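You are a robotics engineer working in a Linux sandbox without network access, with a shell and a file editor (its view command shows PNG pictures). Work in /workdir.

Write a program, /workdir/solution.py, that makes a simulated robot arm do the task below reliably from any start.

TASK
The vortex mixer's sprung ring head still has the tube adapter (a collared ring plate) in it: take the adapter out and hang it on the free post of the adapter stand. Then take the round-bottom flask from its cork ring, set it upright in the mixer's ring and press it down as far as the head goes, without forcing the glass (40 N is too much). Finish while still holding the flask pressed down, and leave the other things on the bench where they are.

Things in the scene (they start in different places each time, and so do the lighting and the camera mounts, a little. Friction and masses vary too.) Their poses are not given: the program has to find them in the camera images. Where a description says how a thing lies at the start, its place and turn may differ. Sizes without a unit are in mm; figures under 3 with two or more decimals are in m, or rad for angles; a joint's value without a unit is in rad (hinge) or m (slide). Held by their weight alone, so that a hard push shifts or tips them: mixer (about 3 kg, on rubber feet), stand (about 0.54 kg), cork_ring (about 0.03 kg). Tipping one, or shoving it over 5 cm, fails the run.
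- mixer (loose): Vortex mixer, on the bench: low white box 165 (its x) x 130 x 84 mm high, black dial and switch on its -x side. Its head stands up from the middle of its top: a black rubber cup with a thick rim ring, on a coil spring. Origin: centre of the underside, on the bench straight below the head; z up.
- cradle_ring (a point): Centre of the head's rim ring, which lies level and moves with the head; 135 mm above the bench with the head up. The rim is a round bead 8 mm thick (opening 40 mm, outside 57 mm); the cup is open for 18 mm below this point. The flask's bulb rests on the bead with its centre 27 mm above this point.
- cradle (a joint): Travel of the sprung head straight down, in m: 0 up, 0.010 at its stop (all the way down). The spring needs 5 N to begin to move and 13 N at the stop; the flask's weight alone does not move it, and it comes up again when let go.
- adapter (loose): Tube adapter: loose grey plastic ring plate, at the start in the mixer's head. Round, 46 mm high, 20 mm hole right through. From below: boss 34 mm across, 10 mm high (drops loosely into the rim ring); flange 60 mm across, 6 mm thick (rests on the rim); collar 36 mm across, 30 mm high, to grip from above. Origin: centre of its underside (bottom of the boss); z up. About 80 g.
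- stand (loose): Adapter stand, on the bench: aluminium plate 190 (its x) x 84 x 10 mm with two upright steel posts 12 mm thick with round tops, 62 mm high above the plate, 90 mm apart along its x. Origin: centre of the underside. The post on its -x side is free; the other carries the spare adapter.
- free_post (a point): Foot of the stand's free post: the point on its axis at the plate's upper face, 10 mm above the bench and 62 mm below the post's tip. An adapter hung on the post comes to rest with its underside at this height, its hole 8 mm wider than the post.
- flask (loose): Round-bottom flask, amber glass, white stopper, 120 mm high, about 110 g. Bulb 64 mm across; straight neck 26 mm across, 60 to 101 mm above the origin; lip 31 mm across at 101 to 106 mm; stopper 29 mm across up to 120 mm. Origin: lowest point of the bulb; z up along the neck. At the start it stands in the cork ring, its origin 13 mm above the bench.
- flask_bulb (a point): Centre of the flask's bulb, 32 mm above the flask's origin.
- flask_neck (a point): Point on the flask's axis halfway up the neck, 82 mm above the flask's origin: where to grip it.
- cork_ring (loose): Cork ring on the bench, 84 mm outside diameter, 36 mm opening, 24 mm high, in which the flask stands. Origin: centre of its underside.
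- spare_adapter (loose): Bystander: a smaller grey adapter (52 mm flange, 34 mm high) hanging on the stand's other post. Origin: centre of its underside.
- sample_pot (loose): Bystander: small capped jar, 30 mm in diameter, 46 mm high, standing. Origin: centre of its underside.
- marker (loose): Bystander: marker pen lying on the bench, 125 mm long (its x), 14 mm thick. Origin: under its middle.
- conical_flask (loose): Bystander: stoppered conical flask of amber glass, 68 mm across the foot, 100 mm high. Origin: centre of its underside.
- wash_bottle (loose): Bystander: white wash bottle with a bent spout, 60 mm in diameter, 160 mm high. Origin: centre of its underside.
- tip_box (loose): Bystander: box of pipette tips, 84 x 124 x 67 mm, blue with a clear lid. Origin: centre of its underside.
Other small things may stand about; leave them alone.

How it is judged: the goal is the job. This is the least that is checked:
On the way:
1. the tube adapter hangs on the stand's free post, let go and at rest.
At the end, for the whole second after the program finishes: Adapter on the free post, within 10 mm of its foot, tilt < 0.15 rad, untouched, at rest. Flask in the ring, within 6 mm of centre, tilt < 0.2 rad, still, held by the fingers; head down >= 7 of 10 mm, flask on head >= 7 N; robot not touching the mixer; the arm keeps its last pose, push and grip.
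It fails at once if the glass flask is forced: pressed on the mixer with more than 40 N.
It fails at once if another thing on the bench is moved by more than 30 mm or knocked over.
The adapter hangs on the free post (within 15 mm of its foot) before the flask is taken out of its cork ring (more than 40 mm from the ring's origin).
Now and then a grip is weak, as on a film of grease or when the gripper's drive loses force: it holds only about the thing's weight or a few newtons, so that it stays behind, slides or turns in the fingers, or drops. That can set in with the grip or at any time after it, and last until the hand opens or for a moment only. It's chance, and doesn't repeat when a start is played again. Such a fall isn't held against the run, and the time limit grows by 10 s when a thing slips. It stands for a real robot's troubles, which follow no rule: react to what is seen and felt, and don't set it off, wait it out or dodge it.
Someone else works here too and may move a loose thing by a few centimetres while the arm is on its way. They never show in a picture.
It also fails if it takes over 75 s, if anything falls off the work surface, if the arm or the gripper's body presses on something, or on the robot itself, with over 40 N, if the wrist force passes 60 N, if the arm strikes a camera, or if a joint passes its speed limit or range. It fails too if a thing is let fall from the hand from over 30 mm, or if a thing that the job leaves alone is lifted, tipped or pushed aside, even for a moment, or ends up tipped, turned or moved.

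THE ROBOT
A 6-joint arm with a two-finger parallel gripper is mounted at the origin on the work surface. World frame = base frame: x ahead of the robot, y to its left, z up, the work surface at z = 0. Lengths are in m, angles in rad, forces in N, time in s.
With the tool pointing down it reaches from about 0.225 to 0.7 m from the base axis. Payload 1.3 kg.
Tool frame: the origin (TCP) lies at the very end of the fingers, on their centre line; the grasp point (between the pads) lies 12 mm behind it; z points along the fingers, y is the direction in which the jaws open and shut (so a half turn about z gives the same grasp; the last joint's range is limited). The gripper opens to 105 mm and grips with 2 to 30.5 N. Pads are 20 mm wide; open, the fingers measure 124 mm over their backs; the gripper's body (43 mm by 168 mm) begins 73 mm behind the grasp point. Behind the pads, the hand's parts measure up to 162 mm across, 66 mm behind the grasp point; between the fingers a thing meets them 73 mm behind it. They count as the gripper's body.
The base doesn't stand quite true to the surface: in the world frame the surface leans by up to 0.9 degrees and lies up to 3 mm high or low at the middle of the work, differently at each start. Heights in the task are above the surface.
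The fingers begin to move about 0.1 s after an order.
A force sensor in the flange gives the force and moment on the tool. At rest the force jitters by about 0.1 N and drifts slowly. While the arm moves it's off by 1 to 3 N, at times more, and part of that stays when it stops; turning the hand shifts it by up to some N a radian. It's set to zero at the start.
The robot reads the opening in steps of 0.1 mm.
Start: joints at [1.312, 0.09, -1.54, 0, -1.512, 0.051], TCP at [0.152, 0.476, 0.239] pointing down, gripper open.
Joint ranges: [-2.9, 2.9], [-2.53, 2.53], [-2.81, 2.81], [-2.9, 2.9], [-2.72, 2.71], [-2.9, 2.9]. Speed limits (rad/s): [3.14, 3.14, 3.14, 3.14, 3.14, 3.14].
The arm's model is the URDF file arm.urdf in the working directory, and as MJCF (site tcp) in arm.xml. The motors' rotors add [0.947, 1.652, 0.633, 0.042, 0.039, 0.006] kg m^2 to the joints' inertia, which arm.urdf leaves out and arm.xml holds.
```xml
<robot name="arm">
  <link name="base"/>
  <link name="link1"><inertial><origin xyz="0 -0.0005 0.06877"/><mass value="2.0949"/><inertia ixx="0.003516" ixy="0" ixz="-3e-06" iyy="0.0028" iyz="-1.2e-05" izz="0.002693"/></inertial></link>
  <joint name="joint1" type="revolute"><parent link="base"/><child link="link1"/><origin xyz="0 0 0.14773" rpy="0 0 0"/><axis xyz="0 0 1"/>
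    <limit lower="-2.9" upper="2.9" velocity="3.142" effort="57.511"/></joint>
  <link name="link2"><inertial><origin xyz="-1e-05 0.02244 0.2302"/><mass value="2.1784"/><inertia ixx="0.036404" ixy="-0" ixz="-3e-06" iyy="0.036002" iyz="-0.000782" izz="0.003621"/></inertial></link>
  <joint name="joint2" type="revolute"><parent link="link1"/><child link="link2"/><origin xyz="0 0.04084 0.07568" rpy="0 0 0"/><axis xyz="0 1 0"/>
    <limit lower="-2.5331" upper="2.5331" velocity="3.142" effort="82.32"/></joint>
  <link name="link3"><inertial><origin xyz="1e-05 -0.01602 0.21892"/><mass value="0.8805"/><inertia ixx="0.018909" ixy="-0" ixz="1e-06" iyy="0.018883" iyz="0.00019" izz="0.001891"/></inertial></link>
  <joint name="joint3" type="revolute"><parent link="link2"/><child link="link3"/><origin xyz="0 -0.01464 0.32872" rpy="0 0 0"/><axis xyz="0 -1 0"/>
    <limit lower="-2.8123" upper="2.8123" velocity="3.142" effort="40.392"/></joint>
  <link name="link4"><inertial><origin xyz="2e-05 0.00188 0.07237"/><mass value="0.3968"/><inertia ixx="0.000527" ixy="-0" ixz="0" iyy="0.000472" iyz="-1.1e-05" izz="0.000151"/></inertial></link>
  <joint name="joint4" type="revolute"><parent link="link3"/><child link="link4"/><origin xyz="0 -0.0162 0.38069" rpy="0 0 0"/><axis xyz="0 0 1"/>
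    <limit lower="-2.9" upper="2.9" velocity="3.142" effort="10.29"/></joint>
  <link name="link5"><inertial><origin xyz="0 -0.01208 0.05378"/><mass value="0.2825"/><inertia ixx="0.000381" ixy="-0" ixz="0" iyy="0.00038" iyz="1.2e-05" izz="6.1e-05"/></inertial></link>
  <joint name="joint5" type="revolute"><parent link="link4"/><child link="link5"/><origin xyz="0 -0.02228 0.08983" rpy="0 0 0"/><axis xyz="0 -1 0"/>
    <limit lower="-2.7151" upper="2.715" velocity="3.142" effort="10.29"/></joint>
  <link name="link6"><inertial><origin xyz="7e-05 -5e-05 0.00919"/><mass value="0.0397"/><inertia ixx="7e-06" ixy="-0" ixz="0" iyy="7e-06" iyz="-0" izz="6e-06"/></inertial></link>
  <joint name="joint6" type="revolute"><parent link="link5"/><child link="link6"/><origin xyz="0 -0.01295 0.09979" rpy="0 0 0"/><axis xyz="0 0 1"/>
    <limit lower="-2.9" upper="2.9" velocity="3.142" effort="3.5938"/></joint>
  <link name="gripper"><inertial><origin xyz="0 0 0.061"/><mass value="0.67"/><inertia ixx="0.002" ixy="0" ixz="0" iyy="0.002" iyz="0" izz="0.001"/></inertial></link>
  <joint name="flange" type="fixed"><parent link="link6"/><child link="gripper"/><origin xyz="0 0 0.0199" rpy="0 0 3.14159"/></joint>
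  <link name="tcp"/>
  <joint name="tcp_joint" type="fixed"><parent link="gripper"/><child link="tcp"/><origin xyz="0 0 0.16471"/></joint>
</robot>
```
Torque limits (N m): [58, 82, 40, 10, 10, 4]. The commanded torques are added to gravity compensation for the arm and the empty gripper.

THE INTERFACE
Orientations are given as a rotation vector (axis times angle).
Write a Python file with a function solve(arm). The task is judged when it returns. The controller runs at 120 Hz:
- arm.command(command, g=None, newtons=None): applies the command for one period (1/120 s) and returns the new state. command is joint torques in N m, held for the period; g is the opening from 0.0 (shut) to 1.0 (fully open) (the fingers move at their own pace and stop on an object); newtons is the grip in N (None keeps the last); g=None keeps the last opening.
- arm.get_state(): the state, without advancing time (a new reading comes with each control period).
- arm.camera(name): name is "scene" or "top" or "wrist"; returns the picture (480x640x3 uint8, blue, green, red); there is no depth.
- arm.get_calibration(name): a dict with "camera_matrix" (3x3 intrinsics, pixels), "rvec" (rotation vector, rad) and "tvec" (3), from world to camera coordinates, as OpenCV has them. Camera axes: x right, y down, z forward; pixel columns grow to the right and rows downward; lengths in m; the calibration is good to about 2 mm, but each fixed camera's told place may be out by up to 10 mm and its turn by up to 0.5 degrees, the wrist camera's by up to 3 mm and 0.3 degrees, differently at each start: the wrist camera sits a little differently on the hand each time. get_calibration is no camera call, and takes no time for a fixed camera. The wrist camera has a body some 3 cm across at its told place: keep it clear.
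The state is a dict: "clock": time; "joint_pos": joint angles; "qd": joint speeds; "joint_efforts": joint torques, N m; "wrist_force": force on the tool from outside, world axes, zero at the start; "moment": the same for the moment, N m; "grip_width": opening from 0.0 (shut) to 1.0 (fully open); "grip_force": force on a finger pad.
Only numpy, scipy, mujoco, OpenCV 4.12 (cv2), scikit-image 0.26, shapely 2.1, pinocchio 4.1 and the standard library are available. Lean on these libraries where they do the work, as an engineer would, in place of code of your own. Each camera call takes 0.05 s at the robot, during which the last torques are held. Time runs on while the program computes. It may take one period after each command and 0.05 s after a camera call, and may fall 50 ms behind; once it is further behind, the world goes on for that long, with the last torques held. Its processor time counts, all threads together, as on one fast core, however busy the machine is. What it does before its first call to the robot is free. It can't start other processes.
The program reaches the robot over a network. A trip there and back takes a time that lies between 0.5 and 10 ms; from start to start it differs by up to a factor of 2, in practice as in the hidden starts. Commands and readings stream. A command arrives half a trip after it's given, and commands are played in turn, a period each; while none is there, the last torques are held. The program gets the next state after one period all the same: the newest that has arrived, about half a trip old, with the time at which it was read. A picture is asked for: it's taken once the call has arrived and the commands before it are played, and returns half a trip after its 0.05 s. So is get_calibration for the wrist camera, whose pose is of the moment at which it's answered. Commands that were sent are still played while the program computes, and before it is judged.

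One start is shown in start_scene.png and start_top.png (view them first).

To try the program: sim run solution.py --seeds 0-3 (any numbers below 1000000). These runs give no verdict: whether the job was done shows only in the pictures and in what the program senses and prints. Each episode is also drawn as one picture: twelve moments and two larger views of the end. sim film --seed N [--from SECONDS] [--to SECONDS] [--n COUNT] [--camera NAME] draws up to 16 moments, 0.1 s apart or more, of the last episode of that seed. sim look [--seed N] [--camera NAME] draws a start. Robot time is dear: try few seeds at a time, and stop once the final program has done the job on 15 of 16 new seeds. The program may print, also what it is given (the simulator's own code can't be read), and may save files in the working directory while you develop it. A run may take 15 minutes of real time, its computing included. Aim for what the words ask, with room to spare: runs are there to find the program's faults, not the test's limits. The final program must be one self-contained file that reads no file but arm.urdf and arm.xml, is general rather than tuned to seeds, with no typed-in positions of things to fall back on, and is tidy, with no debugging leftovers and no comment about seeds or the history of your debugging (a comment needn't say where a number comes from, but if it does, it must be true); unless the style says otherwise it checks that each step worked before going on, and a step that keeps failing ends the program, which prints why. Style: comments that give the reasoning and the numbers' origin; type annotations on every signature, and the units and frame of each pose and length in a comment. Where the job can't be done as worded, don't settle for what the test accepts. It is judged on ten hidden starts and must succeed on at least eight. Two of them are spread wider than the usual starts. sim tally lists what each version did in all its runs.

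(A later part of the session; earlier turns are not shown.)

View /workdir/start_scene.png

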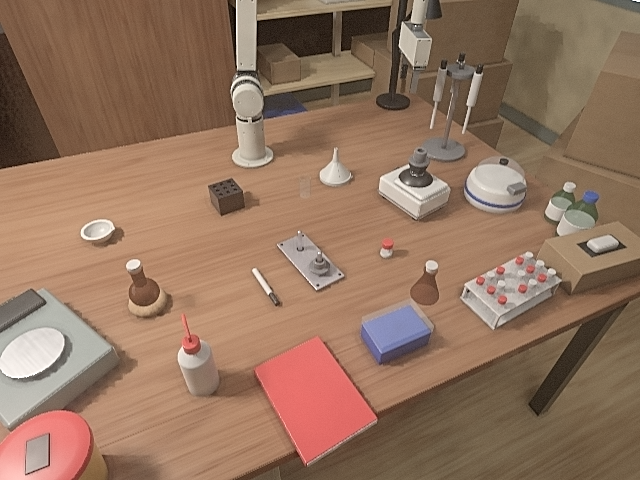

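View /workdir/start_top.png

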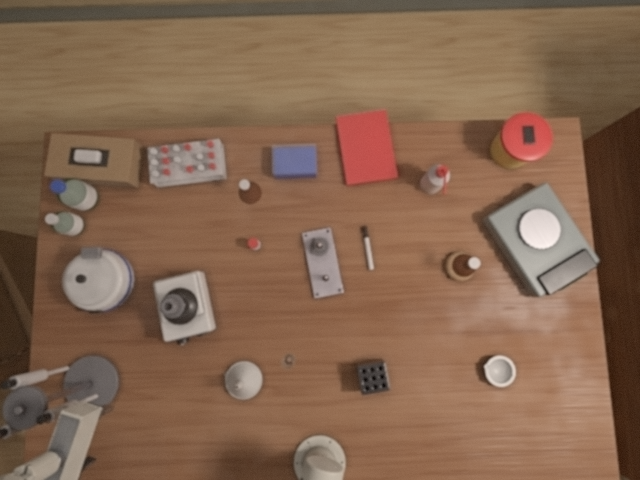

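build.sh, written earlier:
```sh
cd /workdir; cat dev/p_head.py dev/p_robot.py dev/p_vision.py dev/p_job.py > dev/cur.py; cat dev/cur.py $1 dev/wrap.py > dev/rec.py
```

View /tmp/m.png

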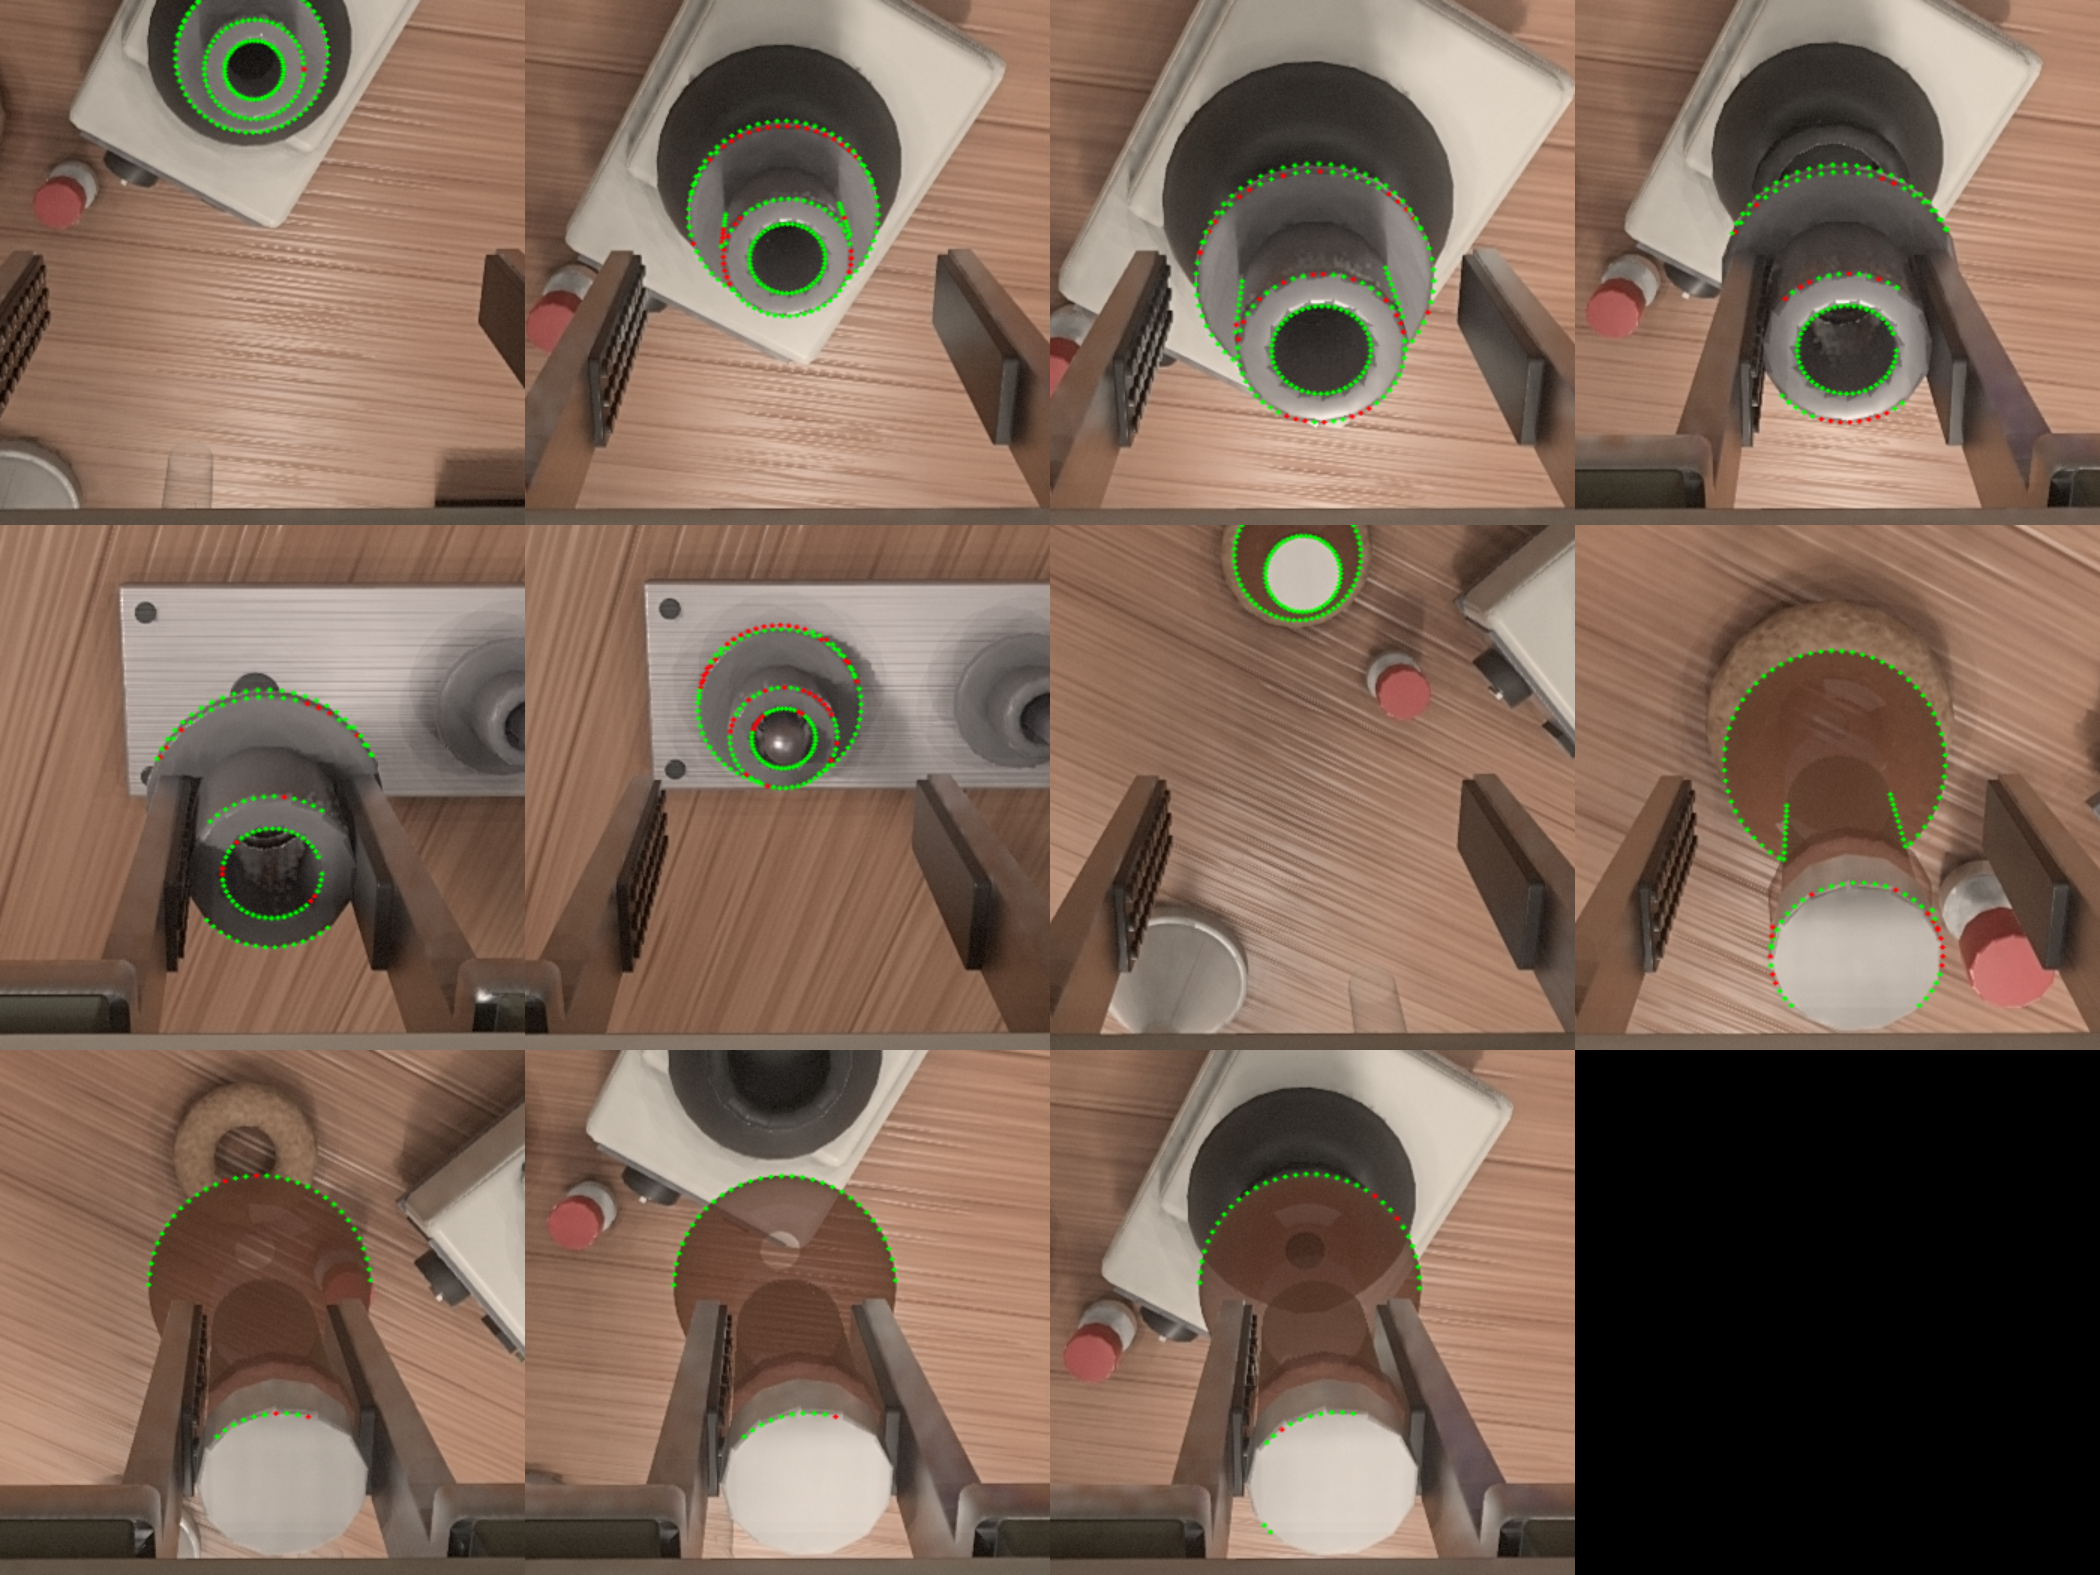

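```bash
cd /workdir; python - <<'E'
def sub(path,a,b):
    s=open(path).read(); assert s.count(a)==1,(path,a,s.count(a)); open(path,'w').write(s.replace(a,b))
def between(path,a,b,new):
    s=open(path).read(); i=s.index(a); j=s.index(b,i) if b else len(s); open(path,'w').write(s[:i]+new+s[j:])
H,Rb,V,J='dev/p_head.py','dev/p_robot.py','dev/p_vision.py','dev/p_job.py'
sub(V,"        seen = view.is_clear(pixels) & ~shape.hides(edge.points, eye)\n","        seen = ~shape.hides(edge.points, eye)\n")
sub(V,"edge, its visible points (m","edge, the points that face the camera (m")
sub(V,'''    for edge, points, pixels, normals in outline(view, camera, shape, pose):
''','''    for edge, points, pixels, normals in outline(view, camera, shape, pose):
        clear = view.is_clear(pixels)
        points, pixels, normals = points[clear], pixels[clear], normals[clear]
''')
between(V,"def search(",None,'''def steady_fit(view: View, shape: Shape, guess: Pose, doubt: Array) -> Fit:
    """Like fit, but keeps the axis of the world pose `guess` unless it is clearly off:
    highlights on the chamfers scatter a fitted axis by up to 0.04 rad."""
    free = fit([view], shape, guess, doubt)
    if free.pose.R[:, 2] @ guess.R[:, 2] < np.cos(0.06):
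        return free
    return fit([view], shape, Pose(free.pose.along(0.03) - 0.03 * guess.R[:, 2], guess.R),
               doubt * np.c_[[1, 1, 1, 0, 0, 0]], reach=4.0)


def search(view: View, shape: Shape, guesses: Sequence[Pose], span: float, doubt: Array) -> Fit:
    """Best fit near any of the world poses `guesses`, or up to `span` (m) to their side.

    Each guess is slid over a level grid and scored by how well the picture's gradients line
    up with its outline's normals, whatever their strength; the best few are then fitted.
    """
    units = []               # gradients as complex numbers, scaled to a length of nearly 1
    for layer in view.layers:
        down, right = np.gradient(cv2.GaussianBlur(layer, (0, 0), 1.5))
        gradient = right + 1j * down
        units.append(gradient / (np.abs(gradient) + EDGE_CONTRAST / 2) * view.clear)
    camera, candidates = view.camera, []
    to_pixels = (view.matrix @ camera.R.T).astype(np.float32)
    rows, columns = view.clear.shape
    for guess in guesses:
        cell = 3 * camera.to_local(guess.along(0.03))[2] / view.matrix[0, 0]     # 3 pixels
        cells = int(span / cell)
        shifts = cell * np.mgrid[-cells:cells + 1, -cells:cells + 1, 0:1].reshape(3, -1)
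        score, count = np.zeros(shifts.shape[1]), 0
        for edge, points, _, normals in outline(view, camera, shape, guess):
            points, normals = guess.to_parent(points[::2]) - camera.p, normals[::2]
            u, v, w = (to_pixels @ points.T.astype(np.float32))[:, :, None] \\
                + (to_pixels @ shifts.astype(np.float32))[:, None, :]
            index = (np.clip(v / w + 0.5, 0, rows - 1).astype(np.int32) * columns
                     + np.clip(u / w + 0.5, 0, columns - 1).astype(np.int32))
            turned = units[edge.layer].take(index) * (normals @ [[1], [-1j]]).astype(np.complex64)
            across = turned.real * edge.sign if edge.sign else np.abs(turned.real)
            score += np.sum(across - np.abs(turned.imag), axis=0)
            count += len(points)
        candidates.append((score.max() / count, guess.shifted(shifts[:, score.argmax()])))
    candidates.sort(key=lambda candidate: -candidate[0])
    return max((fit([view], shape, guess, doubt) for _, guess in candidates[:5]),
               key=lambda found: found.support)


''')
sub(V,"            *flanks(0.064, 0.098,","            circle(0.106, 0.0143, WARMTH, +1), *flanks(0.064, 0.098,")
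sub(J,"found = fit([view], item.shape, guess, doubt)","found = steady_fit(view, item.shape, guess, doubt)")
sub(J,"found = fit([view], item.shape, guess, LOOSE_DOUBT)","found = steady_fit(view, item.shape, guess, LOOSE_DOUBT)")
between(J,"    def back_off(","    def let_go(",'''    def back_off(self) -> None:
        """After a setback: get up and clear, keeping hold of whatever is in the hand."""
        self.robot.push = np.zeros(3)
        with suppress(Setback):
            self.check_held()
        self.rise(limit=2 * BUMP_FORCE)      # the force of a contact falls away as the hand lifts
        if self.robot.goal.tilt < np.pi - 0.8:
            self.swing_down()

    def swing_to(self, q: Array) -> None:
        """Go to the joint angles `q` (rad) joint by joint in proportion. Unlike a straight
        path this may pass the wrist's singularity, which lies between down and level."""
        self.robot.follow(np.linspace(self.robot.q_goal, q, 17), 0.4)

    def swing_down(self) -> None:
        """From a level hand, rise clear of the mixer and point the hand down again."""
        above = at_height(self.robot.goal.p, SWING_HEIGHT)
        self.robot.move(Pose(above, self.robot.goal.R), 0.3)
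        q = np.r_[bearing(above), 0.3, -1.3, 0.0, -1.5, 0.0]     # elbow up, wrist not flipped
        self.swing_to(self.robot.joint_angles(within_reach(hand_down(above, q[0])), q))

    def by_clearance(self, point: Array, yaws: Array, xs: Sequence[float], ys: Sequence[float],
                     z: float) -> Array:
        """`yaws` (rad, preferred first), sorted by how little clutter of height `z` (m) lies
        under the hand when it is at the world point `point` (m). The hand's footprint is
        the grid of `xs` along the yaw by +-`ys` across it (m)."""
        plan = self.overview
        clutter = plan.clutter(z)
        footprint = np.array([(x, side * y, 0.0) for x in xs for y in ys for side in (-1, 1)])
        costs = []
        for rank, yaw in enumerate(yaws):
            spots = upright(point, yaw).to_parent(footprint)[:, :2] - [plan.x[0, 0], plan.y[0, 0]]
            costs.append(map_coordinates(clutter, spots.T / plan.cell, order=1).mean() + 0.01 * rank)
        return yaws[np.argsort(costs)]

    # ----- picking up and putting down -----

    def grasp_for(self, item: Item, pose: Pose) -> tuple[Pose, Pose]:
        """World poses of the tool clear of, and then around, a thing at the world pose `pose`."""
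        if pose.tilt > SIDE_LEAN + 0.75:
            raise Setback(f"the {item.name} is upside down, and cannot be turned over")
        if pose.tilt < 0.55:                 # from above, the hand tilting with the thing
            grip, standoff = item.grip(0.0), item.height - item.tips + 0.02
            yaws = bearing(pose.p) + np.array([0.0, 0.4, -0.4, 0.8, -0.8, 1.2, -1.2, 1.6])
            tips = pose.along(item.tips)
            if tips[2] < 0.12:               # low enough for the open fingers to meet a neighbour
                yaws = self.by_clearance(tips, yaws, (-0.015, 0.015), (0.04, 0.055), tips[2])
            grasps = [hand_for(pose, grip, yaw) for yaw in yaws]
        else:
            # From the side, the camera over the thing's top end. If joint 6 cannot turn that
            # far, a grip a little askew will do: the jaws turn the thing as they close.
            grip, standoff = item.grip(min(pose.tilt - 0.3, SIDE_LEAN)), 0.05
            square = hand_for(pose, grip, bearing(pose.R[:, 2]))
            grasps = [square.swung(askew * UP, pose.along(item.waist))
                      for askew in (0.0, 0.15, -0.15, 0.3, -0.3, 0.45, -0.45)]
        for grasp in grasps:
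            with suppress(Setback):
                self.robot.plan(grasp.swung(0.03 * UP, grasp.p), self.robot.q_goal)
                self.robot.plan(grasp.swung(-0.03 * UP, grasp.p), self.robot.q_goal)
                return Pose(grasp.along(-standoff), grasp.R), grasp
        raise Setback(f"the {item.name} is out of the hand's reach")

    def pick(self, item: Item, pose: Pose) -> None:
        """Grip a thing seen at the world pose `pose`, lift it a little and check the grip."""
        robot = self.robot
        hover, grasp = self.grasp_for(item, pose)
        if hover.p[2] < 0.14 or level_distance(hover.p, robot.goal.p) > 0.08:
            self.travel(hover)
        for _ in range(4):
            robot.move(hover, 0.3)
            before, pose = pose, self.measure_loose(self.look(), item, pose)
            moved = pose.along(item.tips) - before.along(item.tips)
            if np.linalg.norm(moved) < 0.005 and pose.R[:, 2] @ before.R[:, 2] > np.cos(0.05):
                break
            hover, grasp = self.grasp_for(item, pose)
        else:
            raise Setback(f"the {item.name} does not keep still")
        robot.move(grasp.shifted(moved), 0.12, limit=7.0)
        before, pose = pose, self.measure_loose(self.look(), item, pose)
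        if level_distance(pose.along(item.tips), before.along(item.tips)) > 0.005:
            raise Setback(f"the {item.name} has been moved")

        robot.set_jaws(0.0, GRIP_FORCE)
        width, force = robot.opening, robot.state["grip_force"]
        if abs(width - item.width) > 0.006 or force < 0.6 * GRIP_FORCE:
            robot.set_jaws(APPROACH_OPENING, GRIP_FORCE)
            raise Setback(f"a poor grip on the {item.name}: {width * 1e3:.0f} mm, {force:.0f} N")
        # Closing has centred the thing between the pads and turned its axis along them.
        seen, flat = robot.tool.inverse() @ pose, np.array([1.0, 0.0, 1.0])
        axes = rotation([0.0, np.arctan2(seen.R[0, 2], seen.R[2, 2]), 0.0])
        gripped = Pose(seen.along(item.waist) * flat - item.waist * axes[:, 2], axes)
        self.held, self.in_hand, start = item, gripped, robot.goal
        robot.shift(0.02 * UP, 0.15)
        self.look()
        slip = np.linalg.norm(self.in_hand.along(item.waist) - gripped.along(item.waist))
        if slip > SLIP or robot.state["grip_force"] < 0.6 * GRIP_FORCE:
            # It is still over its place: set it back, so as not to carry it in a weak grip.
            gap = (robot.goal @ self.in_hand).p[2] - (start @ gripped).p[2]
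            robot.feel_down(max(gap, 0.0), 0.04, 4.0)
            self.let_go()
            raise Setback(f"a weak grip on the {item.name}: it slid by {slip * 1e3:.0f} mm")

''')
between(J,"    def stand_in_ring(","    # ----- the steps",'''    def stand_in_ring(self, item: Item) -> None:
        """Stand a thing that is held from the side in the mixer's ring, and let go of it.

        The ring takes either thing, and is high enough for a level hand to clear the bench.
        """
        robot, outward = self.robot, bearing(self.mixer.p)
        self.travel(hand_down(at_height(self.mixer.p, SWING_HEIGHT) - 0.05 * heading(outward), outward))
        self.measure_mixer(self.look())
        seat = self.in_ring(item)
        # The hand points outwards, a little to one side, which keeps the wrist from its
        # singularity and the elbow from folding right up.
        yaws = outward + np.array([0.6, -0.6, 0.9, -0.9, 0.3, -0.3])
        for yaw in self.by_clearance(seat.p, yaws, (-0.08, -0.14, -0.22), (0.0, 0.05, 0.09), 0.14):
            low = hand_for(seat, self.in_hand, yaw)
            side = np.sign(yaw - outward)
            for q in (np.r_[outward - side * 0.5, 0.0, -2.2, -side, 0.8, side], robot.q_goal):
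                try:
                    q = robot.joint_angles(Pose(at_height(low.p, SWING_HEIGHT), low.R), q)
                    way_down = robot.plan(low, q)
                except Setback:
                    continue
                if np.abs(way_down[:, 4]).min() > 0.3 and np.abs(way_down[:, 3]).max() < 2.0:
                    self.swing_to(q)
                    self.look()
                    robot.move(hand_for(seat.shifted(0.025 * UP), self.in_hand, yaw), 0.2)
                    self.set_down(seat, yaw)
                    self.let_go()
                    self.swing_down()
                    return
        raise Setback(f"the arm cannot stand the {item.name} up in the mixer's ring")

    def take(self, item: Item, pose: Pose | None) -> None:
        """Get a thing into a grip from above, from the world pose `pose` if not yet held."""
        if not self.held:
            self.pick(item, pose)
        if self.in_hand.tilt < np.pi - 0.45:
            self.stand_in_ring(item)
            self.pick(item, self.find_in(item, "ring"))

''')
sub(J,'''        if not self.held:
            adapter = self.find(TUBE_ADAPTER)
            if self.hangs(adapter):
                return
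            self.take(TUBE_ADAPTER, adapter)
''','''        adapter = None if self.held else self.find(TUBE_ADAPTER)
        if adapter and self.hangs(adapter):
            return
        self.take(TUBE_ADAPTER, adapter)
''')
sub(J,'''        yaw = self.clear_yaw(self.post.p, bearing(self.stand.R[:, 0]) + turns, 0.1, 0.11)
''','''        yaw = self.by_clearance(self.post.p, bearing(self.stand.R[:, 0]) + turns,
                                (-0.02, 0.02), (0.06, 0.08, 0.1), 0.11)[0]
''')
sub(J,'''        if not self.held:
            self.take(ROUND_FLASK, self.find(ROUND_FLASK))
''','''        self.take(ROUND_FLASK, None if self.held else self.find(ROUND_FLASK))
''')
sub(J,"APPROACH_OPENING = ","SWING_HEIGHT = 0.31          # m, of the TCP: a flask in the ring reaches 0.25\nAPPROACH_OPENING = ")
sub(J,'''        self.stand = self.first.facing_spare(self.first.find_plate(np.arange(24) * np.pi / 24))
''','''        self.stand = self.first.facing_spare(self.first.find_plate(np.arange(24) * np.pi / 24))
''')
sub(J,'''        clutter = plan.clutter(z)
''','''        clutter = plan.clutter(z, self.stand)
''')
between(V,"    def clutter(","    def newcomers",'''    def clutter(self, z: float, stand: Pose) -> Array:
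        """Map of what is not bare wood, drawn as if it all stood `z` (m) high, but for the
        stand (at that world pose) if `z` is above its posts."""
        red = self.view.log[..., 2] - self.view.log[..., 1] > 0.7
        things = np.maximum(self.grey, red | (self.view.layers[WARMTH] < -0.15)).astype(np.float32)
        if z > POST_FOOT[2] + POST_HEIGHT:
            corners = [np.r_[(PLATE_HALF + 0.015) * (x, y), 0.0] for x in (-1, 1) for y in (-1, 1)]
            pixels = self.view.project(stand.to_parent(np.array(corners))).astype(np.int32)
            cv2.fillConvexPoly(things, cv2.convexHull(pixels), 0.0)
        return self.ring_mean(self.at(things, z), 0.0, 0.015)

''')
E
sh dev/build.sh; OMP_NUM_THREADS=1 python /tmp/a.py; cat > /tmp/b.py <<'E'
import sys; sys.path.insert(0,'dev')
from cur import *
np.set_printoptions(precision=2,suppress=True,linewidth=200)
class A:
    def get_state(s): return dict(joint_pos=np.array([0,.3,-1.3,0,-1.5,0]),wrist_force=np.zeros(3))
r=Robot(A())
for item in (TUBE_ADAPTER,ROUND_FLASK):
 for lean in (1.4,.7):
  for R in (.42,.55,.7):
    m=np.array([R,0,0]); q0=r.joint_angles(within_reach(hand_down(at_height(m,.31)-.05*heading(0),0)),r.q_goal)
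    for off in (.3,.6,-.6,.9):
      low=hand_for(upright(m+item.seat*UP),item.grip(lean),off); side=np.sign(off)
      for k,q in enumerate((np.r_[-side*.5,0,-2.2,-side,.8,side],np.r_[-side*.5,0,-2.2,side,.8,-side],q0)):
        try: q=r.joint_angles(Pose(at_height(low.p,.31),low.R),q); w=r.plan(low,q)
        except Setback as e: print(item.name,lean,R,off,k,'x'); continue
        P=np.array([r.kinematics(x).p for x in np.linspace(q0,q,17)])
        print(item.name,lean,R,off,k,q,w[-1],'minz %.3f'%P[:,2].min(),'maxr %.2f'%np.hypot(P[:,0],P[:,1]).max(),low.along(-.284)*1e2)
E
python /tmp/b.py | grep adapter
```

```text
3 MIXER 1.00 1.00 [-0.   0.7  1.2] [-0.   0.7  1.2] [0. 0.] [19.2 21.8 24.4 26.9 37.2 38.5] 0.024 0.043
3 ADAPTER 0.99 0.99 [0.3 0.7 1.3] [0.3 0.7 1.3] [-8.8 -1.3] [21.4 24.5 26.4 28.  28.3 28.9 32.8 51.1] 0.056 0.081
4 ADAPTER 0.81 0.81 [-0.3 -0.1 -0.9] [-0.3 -0.1 -0.9] [-6.9 -0.1] [20.8 23.3 24.  24.7 27.7 27.9 29.9 43.9] 0.088 0.106
5 ADAPTER 0.81 0.81 [-1.1 -0.3 -1.1] [-1.1 -0.3 -1.1] [7.  2.5] [22.9 25.1 25.9 28.3 29.2 32.2 32.3 33.9] 0.095 0.130
6 ADAPTER 0.84 0.83 [-2.8 -1.1 -1.3] [-2.8 -1.1 -1.3] [15.3  5.3] [25.6 27.9 32.3 38.2 40.8 41.1 44.6 46.6] 0.074 0.122
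8 ADAPTER 0.88 0.89 [ 1.2 -1.6 -1.3] [ 1.2 -1.6 -1.3] [-14.6  29.8] [28.1 32.9 36.  36.8 37.9 38.  45.5 47.9] 0.070 0.100
8 STAND 1.00 1.00 [ 0. -0. -0.] [ 0. -0. -0.] [0. 0.] [ 0.   1.8  2.7  3.6  3.8 27.8 56.7 67.9] 0.037 0.055
10 STAND 1.00 1.00 [ 0.  -0.  -0.1] [ 0.  -0.  -0.1] [0. 0.] [ 3.4 25.2 28.2 30.6 58.1 62.7 66.5 70.3] 0.042 0.064
10 ADAPTER 0.74 0.74 [-0.  -0.   0.9] [-0.  -0.   0.9] [12.3 -2.2] [27.2 28.8 30.1 30.5 32.8 34.9 36.9 41.1] 0.078 0.100
11 FLASK 1.00 1.00 [-0.  -0.  -0.2] [-0.  -0.  -0.2] [12.3  2.8] [12.4 22.4 23.4 25.  26.7 33.6 35.3 40.5] 0.031 0.042
13 FLASK 0.77 0.77 [0.  0.1 0. ] [0.  0.1 0. ] [-0.8 -4.8] [18.9 20.  22.  22.9 25.7 26.5 30.4 36.3] 0.086 0.109
15 FLASK 0.73 0.89 [-0.1  0.   0.1] [-0.3 -0.2  0.2] [  8.4 -12. ] [16.1 17.2 22.9 25.4 27.4 32.  37.5 38.7] 0.139 0.088
16 FLASK 0.79 0.89 [ 0.  -0.2  0.2] [-0.4  0.1 -0.1] [ 2.5 -4.5] [17.3 17.7 19.  20.5 22.  23.7 27.6 40. ] 0.085 0.104
16 MIXER 1.00 1.00 [0.  0.  1.1] [0.  0.  1.1] [0. 0.] [22.  26.9 27.1 30.8 33.3 33.3 37.2 39.7] 0.024 0.042
17 FLASK 0.76 0.74 [-0.1 -0.  -0.2] [-0.1 -0.  -0.2] [ -9.3 -13.2] [12.  12.1 16.9 18.5 19.2 21.3 21.7 23.3] 0.087 0.117
17 MIXER 1.00 1.00 [0.3 0.1 1.2] [0.3 0.1 1.2] [0. 0.] [ 6.8 12.5 22.  22.2 22.2 23.2 25.9 46.7] 0.025 0.041
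adapter 1.4 0.42 0.3 0 x
adapter 1.4 0.42 0.3 1 x
adapter 1.4 0.42 0.3 2 x
adapter 1.4 0.42 0.6 0 [-0.71 -0.68 -2.59 -1.65  1.27  1.27] [-0.69 -0.27 -2.69 -1.47  1.26  0.72] minz 0.303 maxr 0.59 [ 19.71 -15.25  20.86]
adapter 1.4 0.42 0.6 1 [-0.71 -0.68 -2.59 -1.65  1.27  1.27] [-0.69 -0.27 -2.69 -1.47  1.26  0.72] minz 0.303 maxr 0.59 [ 19.71 -15.25  20.86]
adapter 1.4 0.42 0.6 2 [-0.68 -0.68 -2.44  1.45 -1.26 -1.71] [-0.71 -0.27 -2.54  1.61 -1.26 -2.26] minz 0.261 maxr 0.43 [ 19.71 -15.25  20.86]
adapter 1.4 0.42 -0.6 0 [ 0.6  -0.68 -2.44  1.68  1.18 -1.44] [ 0.63 -0.27 -2.54  1.48  1.2  -0.88] minz 0.300 maxr 0.59 [19.71 15.25 20.86]
adapter 1.4 0.42 -0.6 1 [ 0.6  -0.68 -2.44  1.68  1.18 -1.44] [ 0.63 -0.27 -2.54  1.48  1.2  -0.88] minz 0.300 maxr 0.59 [19.71 15.25 20.86]
adapter 1.4 0.42 -0.6 2 [ 0.63 -0.68 -2.59 -1.51 -1.19  1.86] [ 0.6  -0.27 -2.69 -1.74 -1.2   2.42] minz 0.276 maxr 0.43 [19.71 15.25 20.86]
adapter 1.4 0.42 0.9 0 [-0.75 -0.34 -2.36 -1.76  1.57  1.11] [-0.75  0.02 -2.44 -1.74  1.49  0.68] minz 0.302 maxr 0.64 [ 25.22 -21.15  20.86]
adapter 1.4 0.42 0.9 1 [-0.75 -0.34 -2.36 -1.76  1.57  1.11] [-0.75  0.02 -2.44 -1.74  1.49  0.68] minz 0.302 maxr 0.64 [ 25.22 -21.15  20.86]
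adapter 1.4 0.42 0.9 2 [-0.71 -0.34 -2.22  1.4  -1.56 -1.88] [-0.71  0.02 -2.3   1.42 -1.49 -2.31] minz 0.254 maxr 0.43 [ 25.22 -21.15  20.86]
adapter 1.4 0.55 0.3 0 [-0.26 -0.44 -2.43 -1.23  0.59  1.06] [-0.21 -0.06 -2.5  -0.73  0.81  0.45] minz 0.296 maxr 0.65 [29.2  -7.98 20.86]
adapter 1.4 0.55 0.3 1 [-0.26 -0.44 -2.43 -1.23  0.59  1.06] [-0.21 -0.06 -2.5  -0.73  0.81  0.45] minz 0.296 maxr 0.65 [29.2  -7.98 20.86]
adapter 1.4 0.55 0.3 2 [-0.31 -0.44 -2.29  1.67 -0.61 -1.81] [-0.37 -0.07 -2.39  2.16 -0.82 -2.48] minz 0.282 maxr 0.56 [29.2  -7.98 20.86]
adapter 1.4 0.55 0.6 0 [-0.46 -0.22 -2.27 -1.49  1.04  1.11] [-0.43  0.11 -2.34 -1.25  1.1   0.66] minz 0.299 maxr 0.71 [ 32.71 -15.25  20.86]
adapter 1.4 0.55 0.6 1 [-0.46 -0.22 -2.27 -1.49  1.04  1.11] [-0.43  0.11 -2.34 -1.25  1.1   0.66] minz 0.299 maxr 0.71 [ 32.71 -15.25  20.86]
adapter 1.4 0.55 0.6 2 [-0.46 -0.22 -2.12  1.56 -1.04 -1.85] [-0.48  0.11 -2.2   1.78 -1.1  -2.32] minz 0.265 maxr 0.56 [ 32.71 -15.25  20.86]
adapter 1.4 0.55 -0.6 0 [ 0.41 -0.22 -2.12  1.56  0.99 -1.29] [ 0.43  0.11 -2.2   1.32  1.06 -0.82] minz 0.296 maxr 0.71 [32.71 15.25 20.86]
adapter 1.4 0.55 -0.6 1 x
adapter 1.4 0.55 -0.6 2 [ 0.4  -0.23 -2.27 -1.68 -0.99  2.03] [ 0.37  0.11 -2.34 -1.94 -1.07  2.5 ] minz 0.283 maxr 0.56 [32.71 15.25 20.86]
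adapter 1.4 0.55 0.9 0 [-0.54  0.02 -2.05 -1.66  1.37  1.09] [-0.53  0.3  -2.11 -1.58  1.35  0.74] minz 0.301 maxr 0.76 [ 38.22 -21.15  20.86]
adapter 1.4 0.55 0.9 1 [-0.54  0.02 -2.05 -1.66  1.37  1.09] [-0.53  0.3  -2.11 -1.58  1.35  0.74] minz 0.301 maxr 0.76 [ 38.22 -21.15  20.86]
adapter 1.4 0.55 0.9 2 [-0.52  0.02 -1.9   1.46 -1.37 -1.9 ] [-0.53  0.3  -1.96  1.53 -1.35 -2.25] minz 0.255 maxr 0.56 [ 38.22 -21.15  20.86]
adapter 1.4 0.7 0.3 0 [-0.16  0.06 -2.   -1.03  0.54  0.88] [-0.14  0.33 -2.05 -0.67  0.74  0.45] minz 0.292 maxr 0.80 [44.2  -7.98 20.86]
adapter 1.4 0.7 0.3 1 [-0.16  0.06 -2.   -1.03  0.54  0.88] [-0.14  0.33 -2.05 -0.67  0.74  0.45] minz 0.292 maxr 0.80 [44.2  -7.98 20.86]
adapter 1.4 0.7 0.3 2 [-0.22  0.06 -1.87  1.84 -0.53 -1.97] [-0.25  0.33 -1.94  2.25 -0.72 -2.49] minz 0.286 maxr 0.72 [44.2  -7.98 20.86]
adapter 1.4 0.7 0.6 0 [-0.32  0.21 -1.85 -1.41  0.92  1.09] [-0.3   0.46 -1.9  -1.19  0.99  0.73] minz 0.298 maxr 0.86 [ 47.71 -15.25  20.86]
adapter 1.4 0.7 0.6 1 [-0.32  0.21 -1.85 -1.41  0.92  1.09] [-0.3   0.46 -1.9  -1.19  0.99  0.73] minz 0.298 maxr 0.86 [ 47.71 -15.25  20.86]
adapter 1.4 0.7 0.6 2 [-0.33  0.21 -1.7   1.61 -0.91 -1.86] [-0.35  0.46 -1.76  1.83 -0.97 -2.24] minz 0.271 maxr 0.71 [ 47.71 -15.25  20.86]
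adapter 1.4 0.7 -0.6 0 [ 0.29  0.21 -1.7   1.52  0.88 -1.28] [ 0.31  0.46 -1.76  1.29  0.95 -0.89] minz 0.296 maxr 0.86 [47.71 15.25 20.86]
adapter 1.4 0.7 -0.6 1 [ 0.29  0.21 -1.7   1.52  0.88 -1.28] [ 0.31  0.46 -1.76  1.29  0.95 -0.89] minz 0.296 maxr 0.86 [47.71 15.25 20.86]
adapter 1.4 0.7 -0.6 2 [ 0.28  0.21 -1.85 -1.75 -0.88  2.06] [ 0.26  0.46 -1.9  -1.99 -0.96  2.43] minz 0.289 maxr 0.71 [47.71 15.25 20.86]
adapter 1.4 0.7 0.9 0 [-0.4   0.41 -1.6  -1.62  1.25  1.17] [-0.39  0.63 -1.65 -1.52  1.25  0.87] minz 0.302 maxr 0.91 [ 53.22 -21.15  20.86]
adapter 1.4 0.7 0.9 1 [-0.4   0.41 -1.6  -1.62  1.25  1.17] [-0.39  0.63 -1.65 -1.52  1.25  0.87] minz 0.302 maxr 0.91 [ 53.22 -21.15  20.86]
adapter 1.4 0.7 0.9 2 [-0.39  0.41 -1.45  1.48 -1.26 -1.82] [-0.4   0.63 -1.5   1.57 -1.25 -2.11] minz 0.259 maxr 0.71 [ 53.22 -21.15  20.86]
adapter 0.7 0.42 0.3 0 [-0.37 -0.71 -2.2  -2.68  1.12  2.38] [-0.36 -0.67 -2.52 -2.56  0.8   2.18] minz 0.310 maxr 0.58 [25.14 -5.22 37.16]
adapter 0.7 0.42 0.3 1 x
adapter 0.7 0.42 0.3 2 [-0.11 -0.7  -2.14  0.3  -1.07 -0.47] [-0.12 -0.66 -2.44  0.4  -0.75 -0.62] minz 0.300 maxr 0.43 [25.14 -5.22 37.16]
adapter 0.7 0.42 0.6 0 [-0.48 -0.58 -2.13 -2.51  1.28  1.97] [-0.47 -0.51 -2.43 -2.4   0.99  1.72] minz 0.310 maxr 0.61 [27.43 -9.97 37.16]
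adapter 0.7 0.42 0.6 1 x
adapter 0.7 0.42 0.6 2 [-0.28 -0.58 -2.05  0.55 -1.23 -0.95] [-0.29 -0.5  -2.33  0.66 -0.95 -1.19] minz 0.297 maxr 0.43 [27.43 -9.97 37.16]
adapter 0.7 0.42 -0.6 0 [ 0.21 -0.58 -2.05  2.62  1.2  -2.26] [ 0.22 -0.51 -2.34  2.5   0.9  -2.03] minz 0.310 maxr 0.61 [27.43  9.97 37.16]
adapter 0.7 0.42 -0.6 1 x
adapter 0.7 0.42 -0.6 2 [ 0.41 -0.58 -2.13 -0.62 -1.24  1.12] [ 0.4  -0.5  -2.43 -0.74 -0.94  1.37] minz 0.298 maxr 0.43 [27.43  9.97 37.16]
adapter 0.7 0.42 0.9 0 [-0.53 -0.42 -2.03 -2.44  1.45  1.65] [-0.52 -0.32 -2.3  -2.38  1.17  1.41] minz 0.310 maxr 0.64 [ 31.03 -13.83  37.16]
adapter 0.7 0.42 0.9 1 [-0.37 -0.41 -1.93  0.67 -1.42 -1.3 ] [-0.37 -0.32 -2.19  0.74 -1.15 -1.55] minz 0.294 maxr 0.42 [ 31.03 -13.83  37.16]
adapter 0.7 0.42 0.9 2 [-0.37 -0.41 -1.93  0.67 -1.42 -1.3 ] [-0.37 -0.32 -2.19  0.74 -1.15 -1.55] minz 0.294 maxr 0.42 [ 31.03 -13.83  37.16]
adapter 0.7 0.55 0.3 0 [-0.25 -0.27 -1.9  -2.71  0.93  2.44] [-0.24 -0.17 -2.16 -2.53  0.61  2.19] minz 0.310 maxr 0.71 [38.14 -5.22 37.16]
adapter 0.7 0.55 0.3 1 x
adapter 0.7 0.55 0.3 2 [-0.07 -0.27 -1.84  0.3  -0.92 -0.48] [-0.08 -0.16 -2.08  0.44 -0.6  -0.66] minz 0.299 maxr 0.56 [38.14 -5.22 37.16]
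adapter 0.7 0.55 0.6 0 [-0.34 -0.17 -1.83 -2.52  1.11  2.03] [-0.33 -0.06 -2.08 -2.37  0.83  1.76] minz 0.310 maxr 0.74 [40.43 -9.97 37.16]
adapter 0.7 0.55 0.6 1 x
adapter 0.7 0.55 0.6 2 [-0.19 -0.17 -1.74  0.54 -1.1  -0.93] [-0.2  -0.06 -1.97  0.68 -0.82 -1.17] minz 0.297 maxr 0.56 [40.43 -9.97 37.16]
adapter 0.7 0.55 -0.6 0 [ 0.14 -0.17 -1.75  2.62  1.07 -2.26] [ 0.15 -0.06 -1.98  2.48  0.79 -2.02] minz 0.310 maxr 0.74 [40.43  9.97 37.16]
adapter 0.7 0.55 -0.6 1 x
adapter 0.7 0.55 -0.6 2 [ 0.29 -0.17 -1.82 -0.6  -1.08  1.07] [ 0.28 -0.06 -2.07 -0.77 -0.8   1.34] minz 0.298 maxr 0.56 [40.43  9.97 37.16]
adapter 0.7 0.55 0.9 0 [-0.39 -0.03 -1.7  -2.45  1.31  1.73] [-0.38  0.07 -1.94 -2.35  1.05  1.48] minz 0.310 maxr 0.76 [ 44.03 -13.83  37.16]
adapter 0.7 0.55 0.9 1 [-0.27 -0.03 -1.61  0.66 -1.31 -1.26] [-0.27  0.08 -1.83  0.75 -1.06 -1.49] minz 0.294 maxr 0.55 [ 44.03 -13.83  37.16]
adapter 0.7 0.55 0.9 2 [-0.27 -0.03 -1.61  0.66 -1.31 -1.26] [-0.27  0.08 -1.83  0.75 -1.06 -1.49] minz 0.294 maxr 0.55 [ 44.03 -13.83  37.16]
adapter 0.7 0.7 0.3 0 [-0.18  0.19 -1.45 -2.75  0.9   2.51] [-0.17  0.28 -1.69 -2.59  0.6   2.3 ] minz 0.310 maxr 0.86 [53.14 -5.22 37.16]
adapter 0.7 0.7 0.3 1 x
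adapter 0.7 0.7 0.3 2 [-0.05  0.19 -1.4   0.29 -0.9  -0.46] [-0.06  0.29 -1.62  0.4  -0.61 -0.61] minz 0.301 maxr 0.71 [53.14 -5.22 37.16]
adapter 0.7 0.7 0.6 0 [-0.25  0.28 -1.36 -2.56  1.08  2.12] [-0.24  0.37 -1.6  -2.42  0.81  1.88] minz 0.310 maxr 0.88 [55.43 -9.97 37.16]
adapter 0.7 0.7 0.6 1 x
adapter 0.7 0.7 0.6 2 [-0.14  0.28 -1.27  0.51 -1.09 -0.87] [-0.15  0.37 -1.5   0.64 -0.83 -1.08] minz 0.299 maxr 0.71 [55.43 -9.97 37.16]
adapter 0.7 0.7 -0.6 0 [ 0.11  0.28 -1.28  2.64  1.07 -2.31] [ 0.11  0.37 -1.5   2.52  0.81 -2.1 ] minz 0.310 maxr 0.89 [55.43  9.97 37.16]
adapter 0.7 0.7 -0.6 1 x
adapter 0.7 0.7 -0.6 2 [ 0.21  0.28 -1.35 -0.57 -1.06  0.98] [ 0.21  0.37 -1.59 -0.71 -0.79  1.22] minz 0.300 maxr 0.71 [55.43  9.97 37.16]
adapter 0.7 0.7 0.9 0 [-0.29  0.42 -1.19 -2.47  1.3   1.84] [-0.29  0.49 -1.43 -2.39  1.06  1.62] minz 0.310 maxr 0.91 [ 59.03 -13.83  37.16]
adapter 0.7 0.7 0.9 1 [-0.2   0.42 -1.09  0.63 -1.32 -1.17] [-0.2   0.5  -1.33  0.71 -1.08 -1.37] minz 0.295 maxr 0.70 [ 59.03 -13.83  37.16]
adapter 0.7 0.7 0.9 2 [-0.2   0.42 -1.09  0.63 -1.32 -1.17] [-0.2   0.5  -1.33  0.71 -1.08 -1.37] minz 0.295 maxr 0.70 [ 59.03 -13.83  37.16]
```

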